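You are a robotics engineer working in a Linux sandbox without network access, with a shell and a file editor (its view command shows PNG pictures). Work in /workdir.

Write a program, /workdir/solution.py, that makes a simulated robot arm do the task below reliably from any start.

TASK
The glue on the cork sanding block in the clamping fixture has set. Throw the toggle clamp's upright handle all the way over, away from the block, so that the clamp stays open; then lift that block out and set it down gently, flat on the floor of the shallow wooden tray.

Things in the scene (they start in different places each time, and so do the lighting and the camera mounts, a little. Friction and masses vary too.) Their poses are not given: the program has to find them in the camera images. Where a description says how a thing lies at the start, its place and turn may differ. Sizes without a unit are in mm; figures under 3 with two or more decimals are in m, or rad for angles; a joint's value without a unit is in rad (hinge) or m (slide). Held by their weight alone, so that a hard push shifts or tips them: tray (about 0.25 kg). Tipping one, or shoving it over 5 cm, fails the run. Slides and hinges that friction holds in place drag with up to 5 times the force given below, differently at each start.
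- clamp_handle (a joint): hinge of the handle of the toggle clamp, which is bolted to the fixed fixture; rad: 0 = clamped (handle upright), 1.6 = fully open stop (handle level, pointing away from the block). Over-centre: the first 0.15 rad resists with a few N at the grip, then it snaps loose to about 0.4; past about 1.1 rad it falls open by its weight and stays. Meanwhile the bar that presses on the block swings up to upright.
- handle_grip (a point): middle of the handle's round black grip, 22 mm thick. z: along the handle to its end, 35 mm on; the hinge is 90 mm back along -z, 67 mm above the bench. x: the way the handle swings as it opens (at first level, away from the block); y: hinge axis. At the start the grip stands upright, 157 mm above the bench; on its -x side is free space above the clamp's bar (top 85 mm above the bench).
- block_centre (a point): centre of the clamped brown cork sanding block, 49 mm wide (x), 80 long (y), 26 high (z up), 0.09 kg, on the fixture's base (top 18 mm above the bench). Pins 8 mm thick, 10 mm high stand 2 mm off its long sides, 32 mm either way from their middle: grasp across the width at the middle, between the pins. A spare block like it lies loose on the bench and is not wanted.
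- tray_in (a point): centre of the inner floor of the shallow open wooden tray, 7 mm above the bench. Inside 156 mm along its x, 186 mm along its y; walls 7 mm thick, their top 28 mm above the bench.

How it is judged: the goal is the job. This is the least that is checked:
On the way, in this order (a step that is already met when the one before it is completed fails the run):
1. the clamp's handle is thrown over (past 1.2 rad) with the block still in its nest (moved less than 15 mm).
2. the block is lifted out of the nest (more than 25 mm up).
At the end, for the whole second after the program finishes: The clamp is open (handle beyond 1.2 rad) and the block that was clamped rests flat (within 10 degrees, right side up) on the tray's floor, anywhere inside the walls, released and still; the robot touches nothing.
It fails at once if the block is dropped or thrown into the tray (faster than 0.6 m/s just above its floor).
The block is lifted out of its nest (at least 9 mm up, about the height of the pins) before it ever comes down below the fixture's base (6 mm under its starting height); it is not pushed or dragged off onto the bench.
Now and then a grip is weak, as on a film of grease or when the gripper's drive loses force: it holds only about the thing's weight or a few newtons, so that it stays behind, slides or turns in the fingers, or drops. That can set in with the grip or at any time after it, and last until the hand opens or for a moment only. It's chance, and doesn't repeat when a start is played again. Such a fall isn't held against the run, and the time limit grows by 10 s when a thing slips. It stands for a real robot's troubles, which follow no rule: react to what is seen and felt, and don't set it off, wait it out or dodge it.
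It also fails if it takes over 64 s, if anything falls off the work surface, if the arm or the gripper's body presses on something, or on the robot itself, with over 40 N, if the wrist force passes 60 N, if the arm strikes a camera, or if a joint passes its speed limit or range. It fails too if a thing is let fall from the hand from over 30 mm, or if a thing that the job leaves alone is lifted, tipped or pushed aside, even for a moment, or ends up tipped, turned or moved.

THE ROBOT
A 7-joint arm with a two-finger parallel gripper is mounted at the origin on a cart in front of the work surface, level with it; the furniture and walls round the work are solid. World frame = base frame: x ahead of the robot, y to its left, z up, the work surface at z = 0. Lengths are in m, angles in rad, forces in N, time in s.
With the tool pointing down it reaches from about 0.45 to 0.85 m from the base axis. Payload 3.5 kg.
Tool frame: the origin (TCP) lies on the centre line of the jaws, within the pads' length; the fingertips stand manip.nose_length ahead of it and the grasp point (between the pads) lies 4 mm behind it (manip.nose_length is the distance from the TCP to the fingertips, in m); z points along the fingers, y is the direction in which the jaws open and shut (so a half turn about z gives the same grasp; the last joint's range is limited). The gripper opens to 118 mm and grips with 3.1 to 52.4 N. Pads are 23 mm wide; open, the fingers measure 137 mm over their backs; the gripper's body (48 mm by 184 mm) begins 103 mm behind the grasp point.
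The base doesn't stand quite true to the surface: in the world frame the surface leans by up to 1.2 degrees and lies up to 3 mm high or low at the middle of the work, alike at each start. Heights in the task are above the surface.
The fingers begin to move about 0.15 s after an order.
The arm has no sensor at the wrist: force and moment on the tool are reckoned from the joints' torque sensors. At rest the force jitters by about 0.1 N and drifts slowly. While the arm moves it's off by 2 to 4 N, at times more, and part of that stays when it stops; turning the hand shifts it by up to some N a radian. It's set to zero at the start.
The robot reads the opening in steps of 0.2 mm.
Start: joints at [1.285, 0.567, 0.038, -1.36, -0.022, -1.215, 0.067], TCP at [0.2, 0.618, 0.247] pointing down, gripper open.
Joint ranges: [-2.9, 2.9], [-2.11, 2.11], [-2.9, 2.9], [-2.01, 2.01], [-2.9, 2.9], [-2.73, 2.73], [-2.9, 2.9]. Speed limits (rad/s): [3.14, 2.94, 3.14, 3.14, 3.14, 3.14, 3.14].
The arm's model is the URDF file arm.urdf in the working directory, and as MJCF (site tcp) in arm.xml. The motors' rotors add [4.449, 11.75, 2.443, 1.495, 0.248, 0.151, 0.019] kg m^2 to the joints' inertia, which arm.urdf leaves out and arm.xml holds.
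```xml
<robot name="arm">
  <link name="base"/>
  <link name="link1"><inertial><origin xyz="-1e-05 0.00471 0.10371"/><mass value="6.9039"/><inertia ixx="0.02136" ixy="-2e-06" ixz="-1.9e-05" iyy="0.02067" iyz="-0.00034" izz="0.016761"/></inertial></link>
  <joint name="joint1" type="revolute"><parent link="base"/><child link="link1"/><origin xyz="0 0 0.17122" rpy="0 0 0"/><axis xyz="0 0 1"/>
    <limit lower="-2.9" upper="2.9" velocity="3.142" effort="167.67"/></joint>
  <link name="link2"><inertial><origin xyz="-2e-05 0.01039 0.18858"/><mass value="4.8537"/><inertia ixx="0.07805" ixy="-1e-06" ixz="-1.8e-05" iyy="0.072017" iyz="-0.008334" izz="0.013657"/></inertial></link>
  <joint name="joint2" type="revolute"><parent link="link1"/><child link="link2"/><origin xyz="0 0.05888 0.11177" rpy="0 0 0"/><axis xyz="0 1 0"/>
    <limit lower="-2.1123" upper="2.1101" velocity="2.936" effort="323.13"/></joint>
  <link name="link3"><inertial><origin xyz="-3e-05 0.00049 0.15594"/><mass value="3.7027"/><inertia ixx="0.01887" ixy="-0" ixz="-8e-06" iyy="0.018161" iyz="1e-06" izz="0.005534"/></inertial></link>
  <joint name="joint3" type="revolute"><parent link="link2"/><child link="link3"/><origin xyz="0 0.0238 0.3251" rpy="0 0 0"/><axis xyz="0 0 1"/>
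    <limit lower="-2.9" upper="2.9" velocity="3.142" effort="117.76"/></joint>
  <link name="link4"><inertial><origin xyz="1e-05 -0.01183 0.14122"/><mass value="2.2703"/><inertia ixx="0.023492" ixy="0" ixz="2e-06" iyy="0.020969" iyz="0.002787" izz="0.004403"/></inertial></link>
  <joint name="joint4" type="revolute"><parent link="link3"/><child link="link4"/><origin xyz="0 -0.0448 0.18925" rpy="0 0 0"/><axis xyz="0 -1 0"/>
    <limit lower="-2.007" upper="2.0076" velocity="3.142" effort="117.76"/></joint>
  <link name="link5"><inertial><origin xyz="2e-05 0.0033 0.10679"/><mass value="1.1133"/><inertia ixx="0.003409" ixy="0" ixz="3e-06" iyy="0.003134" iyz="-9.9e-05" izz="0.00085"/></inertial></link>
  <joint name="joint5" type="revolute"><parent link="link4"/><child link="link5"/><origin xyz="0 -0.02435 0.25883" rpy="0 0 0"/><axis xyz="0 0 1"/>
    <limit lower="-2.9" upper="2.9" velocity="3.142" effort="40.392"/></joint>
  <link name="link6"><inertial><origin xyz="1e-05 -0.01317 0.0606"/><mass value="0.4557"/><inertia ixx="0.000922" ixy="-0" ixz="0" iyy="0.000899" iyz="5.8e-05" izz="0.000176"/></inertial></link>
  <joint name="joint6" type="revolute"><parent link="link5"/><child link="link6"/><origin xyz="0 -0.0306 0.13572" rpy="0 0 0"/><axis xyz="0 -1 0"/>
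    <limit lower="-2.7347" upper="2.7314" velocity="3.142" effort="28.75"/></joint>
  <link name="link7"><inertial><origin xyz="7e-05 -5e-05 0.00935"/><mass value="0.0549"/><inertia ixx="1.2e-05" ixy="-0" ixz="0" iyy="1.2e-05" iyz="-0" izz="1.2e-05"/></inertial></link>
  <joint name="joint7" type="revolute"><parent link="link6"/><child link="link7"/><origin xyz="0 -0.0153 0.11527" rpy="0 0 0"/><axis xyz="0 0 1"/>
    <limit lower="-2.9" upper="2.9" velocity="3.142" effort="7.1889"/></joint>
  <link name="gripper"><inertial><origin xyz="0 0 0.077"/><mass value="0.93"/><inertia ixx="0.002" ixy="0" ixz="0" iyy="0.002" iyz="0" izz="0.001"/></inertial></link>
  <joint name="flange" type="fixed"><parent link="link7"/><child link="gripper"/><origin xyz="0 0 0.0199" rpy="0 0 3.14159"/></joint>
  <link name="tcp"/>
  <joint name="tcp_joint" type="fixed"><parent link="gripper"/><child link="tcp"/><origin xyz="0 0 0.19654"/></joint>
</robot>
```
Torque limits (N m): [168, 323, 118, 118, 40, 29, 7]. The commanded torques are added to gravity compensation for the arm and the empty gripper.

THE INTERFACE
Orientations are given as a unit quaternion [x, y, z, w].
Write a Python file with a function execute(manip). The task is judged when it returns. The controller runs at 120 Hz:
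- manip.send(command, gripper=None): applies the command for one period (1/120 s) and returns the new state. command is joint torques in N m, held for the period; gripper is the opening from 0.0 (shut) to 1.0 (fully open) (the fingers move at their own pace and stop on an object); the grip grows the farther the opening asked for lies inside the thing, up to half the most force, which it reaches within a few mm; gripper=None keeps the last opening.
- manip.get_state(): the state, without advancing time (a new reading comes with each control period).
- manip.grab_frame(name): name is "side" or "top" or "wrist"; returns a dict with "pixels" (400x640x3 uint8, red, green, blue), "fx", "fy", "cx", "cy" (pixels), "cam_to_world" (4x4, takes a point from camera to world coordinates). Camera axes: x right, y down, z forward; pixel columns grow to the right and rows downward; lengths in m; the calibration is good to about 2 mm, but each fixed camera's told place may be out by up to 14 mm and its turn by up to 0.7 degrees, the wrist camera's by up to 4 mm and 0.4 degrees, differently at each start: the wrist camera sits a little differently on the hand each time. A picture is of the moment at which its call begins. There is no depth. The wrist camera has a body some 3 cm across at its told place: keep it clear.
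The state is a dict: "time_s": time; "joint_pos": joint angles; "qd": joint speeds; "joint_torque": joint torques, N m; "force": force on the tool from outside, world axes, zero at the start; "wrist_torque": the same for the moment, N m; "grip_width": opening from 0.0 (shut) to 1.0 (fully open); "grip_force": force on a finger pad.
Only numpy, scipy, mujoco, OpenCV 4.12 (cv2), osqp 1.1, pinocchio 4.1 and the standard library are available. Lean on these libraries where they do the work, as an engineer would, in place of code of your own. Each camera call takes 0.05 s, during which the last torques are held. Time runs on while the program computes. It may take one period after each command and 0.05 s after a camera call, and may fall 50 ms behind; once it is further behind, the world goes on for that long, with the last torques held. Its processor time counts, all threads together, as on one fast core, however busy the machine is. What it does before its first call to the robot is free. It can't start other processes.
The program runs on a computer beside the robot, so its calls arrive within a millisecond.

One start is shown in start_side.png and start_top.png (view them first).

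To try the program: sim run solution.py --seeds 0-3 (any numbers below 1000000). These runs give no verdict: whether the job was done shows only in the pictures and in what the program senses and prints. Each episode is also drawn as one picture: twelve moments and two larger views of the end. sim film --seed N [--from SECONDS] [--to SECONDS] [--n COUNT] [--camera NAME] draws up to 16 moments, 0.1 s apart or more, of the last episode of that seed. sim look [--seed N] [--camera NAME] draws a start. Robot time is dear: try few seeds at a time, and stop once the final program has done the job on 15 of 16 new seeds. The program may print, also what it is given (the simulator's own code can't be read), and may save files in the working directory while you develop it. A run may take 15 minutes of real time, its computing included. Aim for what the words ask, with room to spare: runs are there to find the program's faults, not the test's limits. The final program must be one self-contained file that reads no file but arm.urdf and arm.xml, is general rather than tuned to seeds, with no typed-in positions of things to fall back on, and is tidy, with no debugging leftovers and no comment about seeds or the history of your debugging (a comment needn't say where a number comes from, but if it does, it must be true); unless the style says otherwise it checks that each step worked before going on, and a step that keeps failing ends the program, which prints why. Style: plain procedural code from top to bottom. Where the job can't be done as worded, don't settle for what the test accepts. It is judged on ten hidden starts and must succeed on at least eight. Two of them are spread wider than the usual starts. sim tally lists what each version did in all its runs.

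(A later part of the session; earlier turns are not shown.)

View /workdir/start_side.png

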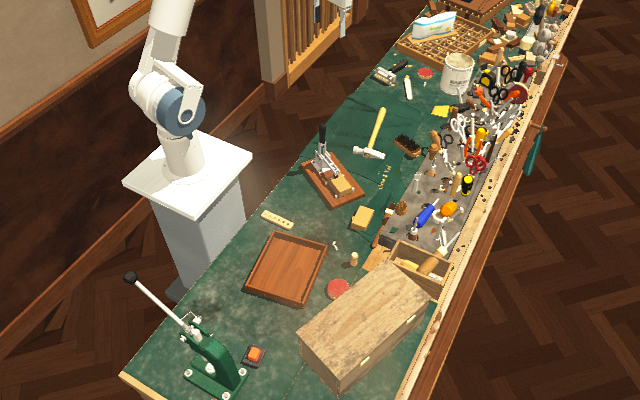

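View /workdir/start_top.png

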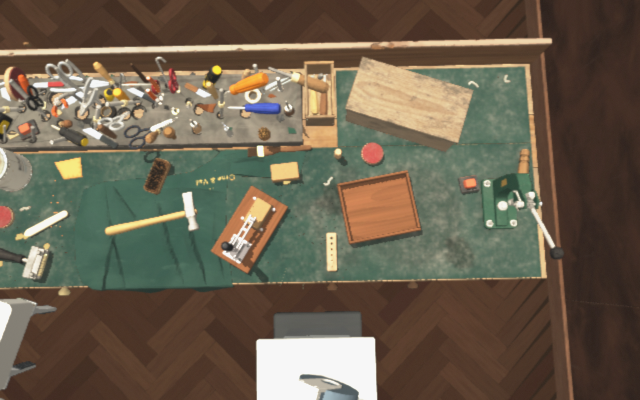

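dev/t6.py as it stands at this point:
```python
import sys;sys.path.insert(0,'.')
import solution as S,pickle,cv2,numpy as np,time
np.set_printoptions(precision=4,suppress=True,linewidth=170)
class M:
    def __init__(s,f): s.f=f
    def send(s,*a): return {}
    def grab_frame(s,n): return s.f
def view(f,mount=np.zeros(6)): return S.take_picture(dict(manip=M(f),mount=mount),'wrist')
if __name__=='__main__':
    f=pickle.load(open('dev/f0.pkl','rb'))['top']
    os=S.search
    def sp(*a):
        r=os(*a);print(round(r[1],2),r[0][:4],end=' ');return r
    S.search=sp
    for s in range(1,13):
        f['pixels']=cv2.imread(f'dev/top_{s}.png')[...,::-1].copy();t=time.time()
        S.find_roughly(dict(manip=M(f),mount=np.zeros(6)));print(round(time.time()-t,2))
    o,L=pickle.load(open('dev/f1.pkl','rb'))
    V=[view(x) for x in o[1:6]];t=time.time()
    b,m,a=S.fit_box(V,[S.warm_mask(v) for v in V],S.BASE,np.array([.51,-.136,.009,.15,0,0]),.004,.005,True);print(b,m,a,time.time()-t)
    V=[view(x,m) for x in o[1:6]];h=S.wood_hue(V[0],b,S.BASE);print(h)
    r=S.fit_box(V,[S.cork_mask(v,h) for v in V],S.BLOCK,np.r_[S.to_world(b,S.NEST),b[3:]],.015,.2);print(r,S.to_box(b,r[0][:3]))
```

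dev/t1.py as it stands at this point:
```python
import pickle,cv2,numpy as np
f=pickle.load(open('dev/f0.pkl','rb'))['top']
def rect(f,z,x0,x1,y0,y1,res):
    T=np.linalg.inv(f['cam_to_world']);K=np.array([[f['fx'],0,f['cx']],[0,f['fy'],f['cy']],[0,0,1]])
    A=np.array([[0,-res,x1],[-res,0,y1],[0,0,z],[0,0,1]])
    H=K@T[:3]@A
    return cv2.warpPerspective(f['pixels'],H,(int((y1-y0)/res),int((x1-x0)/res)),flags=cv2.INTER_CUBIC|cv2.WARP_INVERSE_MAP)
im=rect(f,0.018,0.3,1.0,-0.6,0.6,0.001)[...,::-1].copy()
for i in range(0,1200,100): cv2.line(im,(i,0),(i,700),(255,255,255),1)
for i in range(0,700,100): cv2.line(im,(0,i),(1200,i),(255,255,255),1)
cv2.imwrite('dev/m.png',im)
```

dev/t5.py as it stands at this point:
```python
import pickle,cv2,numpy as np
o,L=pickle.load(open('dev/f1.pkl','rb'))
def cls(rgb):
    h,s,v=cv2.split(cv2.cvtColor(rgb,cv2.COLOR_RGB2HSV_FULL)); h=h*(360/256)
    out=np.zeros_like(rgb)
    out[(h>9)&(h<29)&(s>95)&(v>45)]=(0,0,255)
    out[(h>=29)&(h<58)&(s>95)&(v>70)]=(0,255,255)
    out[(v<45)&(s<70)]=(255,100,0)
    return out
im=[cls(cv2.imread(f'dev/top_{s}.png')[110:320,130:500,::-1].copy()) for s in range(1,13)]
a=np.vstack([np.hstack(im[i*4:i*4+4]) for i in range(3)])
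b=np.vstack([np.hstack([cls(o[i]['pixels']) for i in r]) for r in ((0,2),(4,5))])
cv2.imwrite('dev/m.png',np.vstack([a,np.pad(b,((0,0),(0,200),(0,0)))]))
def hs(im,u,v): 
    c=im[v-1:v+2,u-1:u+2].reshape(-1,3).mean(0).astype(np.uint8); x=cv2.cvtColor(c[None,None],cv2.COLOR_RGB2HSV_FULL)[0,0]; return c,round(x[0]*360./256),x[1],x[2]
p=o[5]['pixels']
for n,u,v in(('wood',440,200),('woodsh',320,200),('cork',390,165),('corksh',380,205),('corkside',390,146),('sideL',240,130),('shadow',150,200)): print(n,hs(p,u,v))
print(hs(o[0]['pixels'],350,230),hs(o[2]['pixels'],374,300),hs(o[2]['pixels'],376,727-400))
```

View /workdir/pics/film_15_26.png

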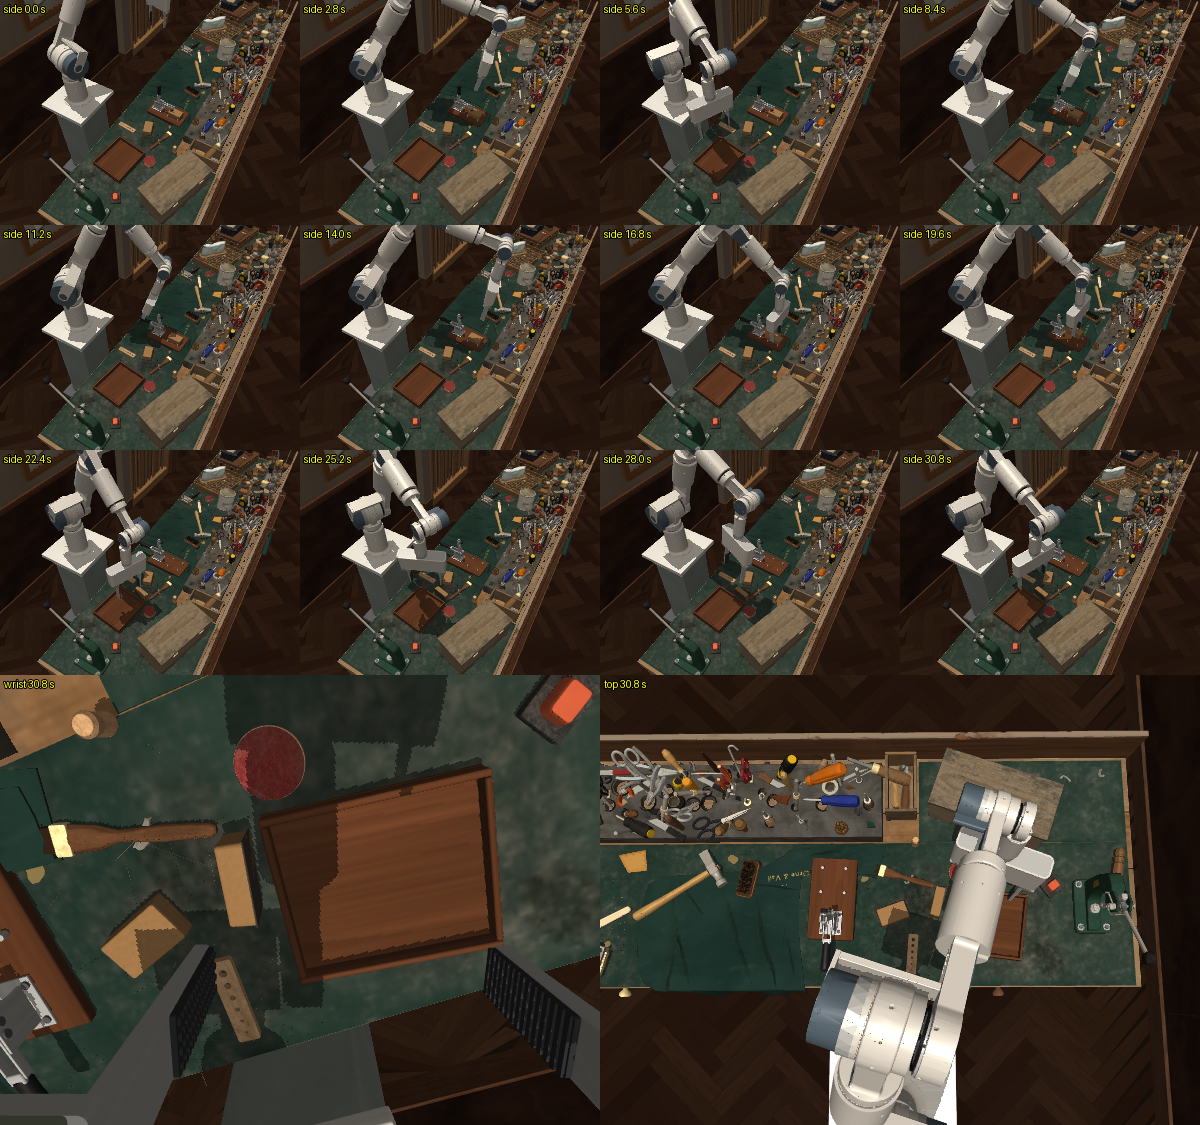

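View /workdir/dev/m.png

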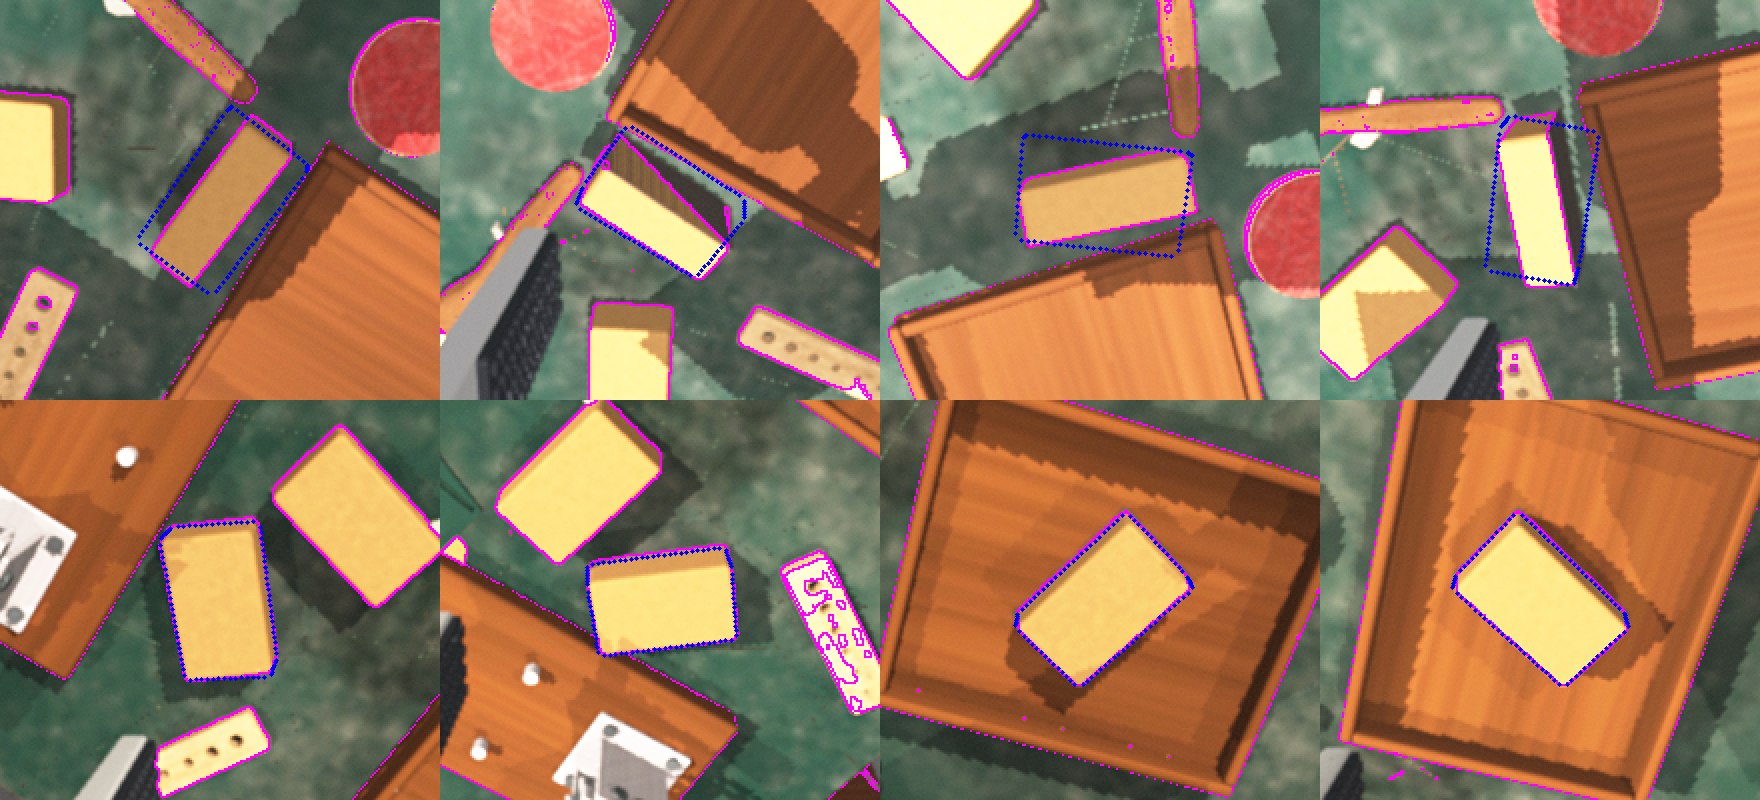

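```bash
cd /workdir; for s in $(seq 40 79); do p=$(sim look --seed $s --camera top | cut -d' ' -f2); mv $p dev/top_$s.png; done
cat > dev/t16.py <<'E'
from t6 import *
f=pickle.load(open('dev/f0.pkl','rb'))['top'];os=S.search;sc=[]
def sp(*a):
    r=os(*a);sc.append(r[1]);return r
S.search=sp;ims=[];F=[]
for s in range(40,80):
    im=cv2.imread(f'dev/top_{s}.png');f['pixels']=im[...,::-1].copy()
    t,fx,sps=S.find_roughly(dict(manip=M(f),mount=np.zeros(6)));v=view(f);F.append(np.r_[fx[[0,1,3]],t[:2]])
    for b,z in[(t,S.TRAY),(fx,S.BASE),(np.r_[S.to_world(fx,S.NEST),fx[3:]],S.BLOCK)]+[(q,S.BLOCK) for q in sps]:
        cv2.polylines(im,[cv2.convexHull(S.project(v,S.to_world(b,S.box_corners(z))).round().astype(np.int32))],True,(255,0,0))
    ims.append(im[130:300,140:480])
print(np.reshape(sc,(-1,3)).min(0),np.min(F,0),np.max(F,0))
cv2.imwrite('dev/m.png',np.vstack([np.hstack(ims[i*5:i*5+5]) for i in range(8)]))
E
python3 dev/t16.py; sed -n '1,70p;395,700p' solution.py
```

View /workdir/dev/m.png

```text
[0.696  0.7253 0.7268] [ 0.376  -0.364  -0.5236  0.376  -0.336 ] [0.536 0.316 0.733 0.564 0.292]
"""Open the toggle clamp, lift the cork block out of its nest and set it down in the tray.

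The top camera finds the fixture and the tray roughly.  The wrist camera then measures them by
fitting box outlines to colour masks, which also corrects the camera's own mounting.  The handle
is pushed over with the fingertips, and the block is lowered into the tray until it is felt to land.

A hand pose is [x, y, z, yaw, tilt] of the TCP: yaw is the heading of the tool's x axis (the
camera's side), and tilt leans the wrist that way.  A box pose is [x, y, z, yaw, pitch, roll] of the
box's centre, with the box's length along its own x axis.  The fixture's x axis points from the
clamp to the block.
"""
import itertools

import cv2
import mujoco
import numpy as np
from scipy.interpolate import CubicSpline
from scipy.ndimage import map_coordinates
from scipy.optimize import least_squares
from scipy.spatial.transform import Rotation

# Things: sizes, and places in the frame of the fixture's base (m).
BLOCK = np.array([0.080, 0.049, 0.026])
CORK = np.array([0.076, 0.0455, 0.023])     # the box that best matches the block's rounded outline
TRAY = np.array([0.200, 0.170, 0.028])
TRAY_WALL = 0.007
TRAY_FLOOR = 0.007
BASE = np.array([0.215, 0.120, 0.018])
NEST = np.array([0.048, 0.0, 0.022])
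HINGE = np.array([-0.0665, 0.0, 0.058])
BAR_TIP = np.array([[-0.078, 0.01, 0.146], [-0.078, -0.01, 0.146]])     # top corners of the raised bar
GRIP_RADIUS = 0.011
USUAL_WOOD_HUE = 24.0   # degrees; serves until the hue has been measured in the present light

# Arm and hand.
DT = 1 / 120
BANDWIDTH = 30.0
DRY_FRICTION = np.array([8.0, 14.0, 6.0, 7.0, 1.8, 1.5, 0.37])
VISCOUS_FRICTION = np.array([7.0, 11.0, 4.0, 4.0, 0.9, 0.9, 0.3])
TRAVEL_SPEED = np.array([1.0, 0.9, 0.9, 1.0, 1.6, 1.6, 2.0])
RAMP_TIME = 0.45
TORQUE_LIMIT = np.array([168, 323, 118, 118, 40, 29, 7])
EASY_RADIUS = 0.53      # beyond this distance from the base the upright hand reaches the bench
MAX_OPENING = 0.118
PAD_HALF_WIDTH = 0.0115
FINGER_THICKNESS = 0.010
PALM = np.array([0.024, 0.092, -0.107])     # corner of the gripper's body in the tool frame

# The way the job is done.
SAFE_HEIGHT = 0.25      # TCP height that clears the upright handle
PUSH_RADIUS = 0.103     # from the hinge to where the fingertips push
TIP_GAP = 0.008         # fingertips above the underside of the grasped block
FINGER_GAP = 0.011      # between each pad and the block while the hand is open round it
LIFT = 0.050
CREEP_SPEED = 0.013
BUMP_FORCE = 28.0
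TOUCH_FORCE = 12.0
LANDING_FORCE = 8.0
FIRM_GRIP = 12.0
ATTEMPTS = 4
LAST_RETRY_TIME = 56.0

MODEL = mujoco.MjModel.from_xml_path("arm.xml")
MODEL.opt.gravity[:] = 0    # the robot adds gravity compensation itself
DATA = mujoco.MjData(MODEL)
REST = np.zeros(7)


class JobFailed(Exception):
    """A step cannot be done; the message says why."""
    return cv2.GaussianBlur(outside - inside + mask - 0.5, (5, 5), 1.0)


def outline_points(view, box, size):
    """Points, in the box's frame, on the edges that make its outline in this view."""
    corners = box_corners(size)
    ring = corners[cv2.convexHull(project(view, to_world(box, corners)).astype(np.float32), returnPoints=False).ravel()]
    return np.vstack([np.linspace(a, b, int(np.linalg.norm(b - a) / size[0] * 24) + 2)[1:-1]
                      for a, b in zip(ring, np.roll(ring, 1, axis=0))])


def fit_box(views, masks, size, guess, height_spread, lean_spread, fit_mount=False):
    """Fit a box's outline to the masks of one or more views.

    The spreads say how far height and lean may be expected to differ from the guess.  Returns the
    box pose, the camera's mounting correction and the share of the outline that lies on an edge.
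    """
    distances = [edge_distance(mask) for mask in masks]
    start = np.r_[guess, views[0]["mount"]]
    spread = np.r_[0.02, 0.02, height_spread, 0.2, lean_spread, lean_spread, [0.0023] * 3, [0.004] * 3]
    x = np.zeros(12 if fit_mount else 6)

    def unpack(x):
        return np.split(start + np.pad(x, (0, 12 - len(x))) * spread, 2)

    def misses(x, outlines):
        box, mount = unpack(x)
        found = []
        for view, distance, points in zip(views, distances, outlines):
            pixels = project({**view, "mount": mount}, to_world(box, points))
            found.append(map_coordinates(distance, pixels.T[::-1], order=1, cval=20.0))
        return np.concatenate(found)

    for tolerance in (6.0, 2.5, 1.0, 1.0):
        outlines = [outline_points(view, unpack(x)[0], size) for view in views]
        weights = 0.4 / (1 + (misses(x, outlines) / (2 * tolerance)) ** 2)
        x = least_squares(lambda x: np.r_[weights * misses(x, outlines), x], x, method="lm", max_nfev=6 * len(x)).x
    return *unpack(x), np.mean(np.abs(misses(x, outlines)) < 2)


# ---------------------------------------------------------------- finding things

def find_roughly(robot):
    """Tray, fixture and spare block in the top camera's picture."""
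    view = take_picture(robot, "top")
    warm = warm_mask(view)
    middle, reach = np.array([0.58, 0.0, 0.012]), (0.28, 0.55)
    tray, score = search(view, [warm, cork_mask(view, USUAL_WOOD_HUE)], tray_pattern, TRAY, middle, reach)
    if score < 0.5:
        raise JobFailed("the top camera shows no tray")
    cork = cork_mask(view, wood_hue(view, tray, TRAY))
    fixture, score = search(view, [erase_box(view, warm, tray, TRAY), cork], fixture_pattern, BASE, middle, reach)
    if score < 0.5:
        raise JobFailed("the top camera shows no fixture")
    spare, score = search(view, [erase_box(view, cork, fixture, BASE)], block_pattern, BLOCK, middle, reach)
    return tray, fixture, [spare] if score > 0.55 else []


def measure_tray(robot, rough):
    for turn in (0.0, 0.9, -0.9):
        view = look_at(robot, rough, bearing(rough) + turn, 0.0)
        warm = warm_mask(view)
        guess, _ = search(view, [warm, cork_mask(view, USUAL_WOOD_HUE)], tray_pattern, TRAY, np.r_[rough[:2], TRAY[2] / 2], (0.05, 0.05))
        tray, _, agreement = fit_box([view], [warm], TRAY, guess, 0.003, 0.005)
        if agreement > 0.45:
            return tray
    raise JobFailed("the wrist camera cannot make out the tray")


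def measure_fixture(robot, rough):
    """Fit the base in views from three sides.  Sets the camera's mounting and the hue of wood."""
    for turn in (1.3, 0.9):
        views = [look_at(robot, rough, bearing(rough) + side * turn, 0.2) for side in (1, 0, -1)]
        front = views[1]
        robot["wood_hue"] = wood_hue(front, rough, BASE)
        guess, _ = search(front, [warm_mask(front), cork_mask(front, robot["wood_hue"])], fixture_pattern, BASE,
                          np.r_[rough[:2], BASE[2] / 2], (0.05, 0.05))
        fixture, mount, agreement = fit_box(views, [warm_mask(view) for view in views], BASE, guess, 0.004, 0.005, True)
        if agreement > 0.5:
            robot["mount"] = mount
            return fixture
    raise JobFailed("the wrist camera cannot make out the fixture")


def measure_handle(robot, fixture):
    """The handle's angle, from a view across its swing."""
    side = np.sign(wrap(bearing(fixture) - fixture[3]) or 1.0)
    for turn in (side * 1.3, -side * 1.3):
        view = look_at(robot, to_world(fixture, HINGE + [-0.03, 0, 0]), fixture[3] + turn, 0.35)
        angles = np.linspace(-0.1, 1.7, 37)
        along = np.c_[-np.sin(angles), 0 * angles, np.cos(angles)]
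        axis = HINGE + along[:, None] * np.linspace(0.065, 0.12, 12)[:, None]
        across = np.array([[0, -0.006, 0], [0, 0, 0], [0, 0.006, 0]])
        points = (axis[:, :, None] + across).reshape(len(angles), -1, 3)
        black = sample(view, black_mask(view), to_world(fixture, points)).mean(axis=1)
        if black.max() > 0.6:
            return np.median(angles[black > black.max() - 0.05])
    raise JobFailed("the wrist camera cannot make out the handle")


def measure_block(robot, scene, near, reach, turns):
    """The block's pose, looked for within reach of a place; None if it is not seen lying there."""
    views = [look_at(robot, near, bearing(near) + turn, 0.15) for turn in turns]
    masks = [cork_mask(view, robot["wood_hue"]) for view in views]
    for spare in scene["spares"]:
        masks = [erase_box(view, mask, spare, BLOCK + [0.004, 0.004, 0]) for view, mask in zip(views, masks)]
    guess, score = search(views[-1], masks[-1:], block_pattern, BLOCK, near, (reach, reach), 0.003)
    if score < 0.4:
        return None
    spreads = (0.002, 0.01) if len(views) == 1 else (0.015, 0.2)
    block, _, agreement = fit_box(views, masks, CORK, guess, *spreads)
    return block if agreement > 0.5 else None


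# ---------------------------------------------------------------- the clamp

def push_pose(fixture, angle, yaw, tilt, nose):
    """Hand pose at which the fingertips touch the back of the grip when the handle is at angle."""
    along, back = np.array([[-np.sin(angle), 0, np.cos(angle)], [np.cos(angle), 0, np.sin(angle)]]) @ box_rotation(fixture).T
    rotation = tool_rotation(yaw, tilt)
    half_tips = np.abs(back @ rotation[:, :2]) @ [PAD_HALF_WIDTH, FINGER_THICKNESS]
    tips = to_world(fixture, HINGE) + PUSH_RADIUS * along + (GRIP_RADIUS + half_tips) * back
    return np.r_[tips - nose * rotation[:, 2], yaw, tilt]


def plan_push(fixture, start, nose):
    """The longest push from the start angle that is in reach and keeps the gripper's body off the rising bar.

    Near the robot the hand has to lean outward, over the clamp.  Returns the poses and the end angle.
    """
    outward = bearing(to_world(fixture, HINGE - [PUSH_RADIUS, 0, 0]))
    yaw = fixture[3] + np.clip(0.6 * wrap(outward - fixture[3]), -0.6, 0.6)
    for end in np.arange(1.63, 1.28, -0.03):
        for tilt in np.arange(0.25, 1.0, 0.025):
            arc = [push_pose(fixture, angle, yaw, tilt, nose) for angle in [*np.linspace(start, end - 0.15, 11), end]]
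            bar = (to_world(fixture, BAR_TIP) - arc[-1][:3]) @ tool_rotation(yaw, tilt)
            if np.maximum(bar[:, 0] - PALM[0], bar[:, 2] - PALM[2]).min() < 0.005:
                break
            if reachable([*arc[::-1], overhead(arc[0]), overhead(arc[-1])]):
                return arc, end
    raise JobFailed("the handle's swing is out of reach")


def open_clamp(robot, fixture):
    """Come down behind the grip with the fingers nearly shut, push it round to its stop, and look."""
    angle = 0.0
    for _ in range(3):
        arc, end = plan_push(fixture, min(angle, 1.2) - 0.2, robot["manip"].nose_length)
        robot["opening"] = 0.006
        travel(robot, overhead(arc[0]))
        if (move_line(robot, arc[0], 0.15)
                and move_through(robot, arc[1:-1], 0.3 + max(end - angle, 0.2), force_over(robot, BUMP_FORCE))):
            move_line(robot, arc[-1], CREEP_SPEED, force_over(robot, LANDING_FORCE))
        angle = measure_handle(robot, fixture)
        print(f"the handle stands at {angle:.2f} rad")
        if angle > max(end - 0.2, 1.25):
            return
    raise JobFailed("the handle does not go over")


# ---------------------------------------------------------------- the block

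def obstacles(scene):
    """(box pose, centre in its frame, size) of what the hand must miss when it grasps."""
    fixture, tray = scene["fixture"], scene["tray"]
    found = [(spare, np.zeros(3), BLOCK) for spare in scene["spares"]]
    found.append((fixture, np.zeros(3), BASE))
    found.append((fixture, HINGE + [0, 0, -0.02], np.array([0.06, 0.06, 0.06])))         # clamp's body
    found.append((fixture, HINGE + [0.01, 0, 0.045], np.array([0.045, 0.025, 0.09])))    # raised bar
    found.append((fixture, HINGE + [-0.065, 0, 0], np.array([0.13, 0.025, 0.025])))      # open handle
    for sx, sy in itertools.product((-1, 1), repeat=2):
        found.append((fixture, NEST + [0.032 * sx, 0.0305 * sy, -0.008], np.array([0.008, 0.008, 0.010])))
    for axis, sign in itertools.product(np.eye(3)[:2], (-1, 1)):
        found.append((tray, sign * axis * (TRAY - TRAY_WALL) / 2, np.where(axis, TRAY_WALL, TRAY)))
    return found


def clearance(scene, pose, opening, nose):
    """Least sideways distance from the hand to an obstacle that stands as high as that part of it."""
    fingers = grid(PAD_HALF_WIDTH, FINGER_THICKNESS / 2, 0.004).reshape(-1, 3) + [0, (opening + FINGER_THICKNESS) / 2, nose]
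    body = grid(*PALM[:2], 0.012).reshape(-1, 3) + [0, 0, PALM[2]]
    camera = [[0.09, -0.023, -0.16]]
    hand = np.vstack([fingers, fingers * [1, -1, 1], body, camera]) @ tool_rotation(*pose[3:]).T + pose[:3]
    least = 1.0
    for box, centre, size in obstacles(scene):
        points = to_box(box, hand) - centre
        low = points[points[:, 2] < size[2] / 2 + 0.002]
        least = np.min((np.abs(low[:, :2]) - size[:2] / 2).max(axis=1), initial=least)
    return least


def carry_route(fixture, grasp, release):
    """Hand poses from above the grasp to above the release, round or over the clamp if it is between."""
    height = max(grasp[2] + 0.04, release[2] + BASE[2] - TRAY_FLOOR + LIFT)
    start, goal = to_box(fixture, [grasp[:3], release[:3]])
    side = np.sign(goal[1])
    between = side * start[1] < 0.08 and start[0] - goal[0] > 0.45 * abs(goal[1] - start[1])
    route = [grasp, release]
    if between and abs(goal[1]) > 0.09:
        route.insert(1, np.r_[to_world(fixture, [start[0] - 0.03, side * 0.09, 0]), grasp[3:]])
    elif between:
        height = SAFE_HEIGHT
    return [raised(pose, height - pose[2]) for pose in route]


def can_transfer(fixture, grasp, release):
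    route = carry_route(fixture, grasp, release)
    return (reachable([raised(grasp, -0.005), raised(release, -0.015), overhead(grasp)])
            and all(reachable(line(a, b)) for a, b in zip(route, route[1:])))


def plan_transfer(robot, scene, block):
    """Grasp pose, release pose and the block's width between the pads.

    The grasp is across the width at the middle unless something is in the way.  The hand is
    tilted no more than it takes to reach both poses.
    """
    nose = robot["manip"].nose_length
    tray = scene["tray"]
    landing = to_world(tray, [0, 0, TRAY_FLOOR + (BLOCK[2] - TRAY[2]) / 2])
    plans = []
    for quarter, shift in ((0, 0), (0, 0.015), (0, -0.015), (1, 0)):
        width = BLOCK[1 - quarter]
        outward = bearing(block) + wrap(block[3] + quarter * np.pi / 2 - bearing(block), np.pi)
        for yaw in (outward, outward + np.pi):
            ahead = np.array([np.cos(yaw), np.sin(yaw), 0])
            pitch = np.arcsin(box_rotation(block)[:, 2] @ ahead)
            for tilt in np.arange(0, 0.6, 0.05):
                offset = [shift, 0, TIP_GAP - BLOCK[2] / 2 + nose * np.cos(tilt) + PAD_HALF_WIDTH * np.sin(tilt)]
                grasp = np.r_[to_world(np.r_[block[:3], yaw, pitch, 0], offset), yaw, tilt + pitch]
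                release = np.r_[to_world(np.r_[landing, bearing(landing), 0, 0], offset), bearing(landing), tilt]
                if can_transfer(scene["fixture"], grasp, release):
                    room = clearance(scene, grasp, width + 2 * FINGER_GAP, nose)
                    if room > 0.004:
                        return grasp, release, width
                    plans.append((room, grasp, release, width))
                    break
    room, *plan = max(plans, key=lambda plan: plan[0], default=(-1.0,))
    if room < -0.002:
        raise JobFailed("the block lies where the hand cannot grasp it")
    return plan


def holding(robot, width):
    return abs(finger_gap(robot) - width) < 0.008


def grasp_block(robot, grasp, width):
    robot["opening"] = width + 2 * FINGER_GAP
    travel(robot, overhead(grasp))
    move_freely(robot, raised(grasp, 0.03), 0.25)
    move_line(robot, grasp, 0.027, force_over(robot, TOUCH_FORCE))
    if hand_pose(robot)[2] > grasp[2] + 0.008:
        return False
    set_fingers(robot, width - 0.015)
    return holding(robot, width)


def move_loaded(robot, pose, speed, secure):
    """Straight move with the block in the hand; False as soon as secure() stops being true."""
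    bumped = force_over(robot, BUMP_FORCE)
    arrived = move_line(robot, pose, speed, lambda: bumped() or not secure())
    if not arrived and bumped():
        raise JobFailed("the block caught on something while it was carried")
    return arrived


def lift_block(robot, pose, width):
    return move_loaded(robot, pose, 0.07, lambda: holding(robot, width) and robot["state"]["grip_force"] > FIRM_GRIP)


def carry_block(robot, route, width):
    return all(move_loaded(robot, pose, 0.2, lambda: holding(robot, width)) for pose in route)


def set_down(robot, pose, width):
    """Lower the block, expected to land with the hand at pose, until it is felt to land or is gone."""
    if hand_pose(robot)[2] > pose[2] + 0.035:
        move_line(robot, raised(pose, 0.03), 0.07, force_over(robot, TOUCH_FORCE))
    hold(robot, 0.1)
    in_the_air = robot["force"][2]

    def borne(force):
        return robot["force"][2] - in_the_air > force or not holding(robot, width)

    for _ in range(3):
        if move_line(robot, raised(pose, -0.012), CREEP_SPEED, lambda: borne(LANDING_FORCE)):
            print("no landing was felt")
            return
        hold(robot, 0.1)
        if borne(LANDING_FORCE / 2):
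            return


def transfer_block(robot, scene, block):
    """One try at taking the block to the tray.  Ends with the hand open where the block left it."""
    grasp, release, width = plan_transfer(robot, scene, block)
    route = carry_route(scene["fixture"], grasp, release)
    if not grasp_block(robot, grasp, width):
        print("the grasp missed")
    elif not lift_block(robot, route[0], width):
        print("the grip gave way on lifting")
        set_down(robot, grasp, width)
    elif not carry_block(robot, route[1:], width):
        print("the block fell on the way")
    else:
```

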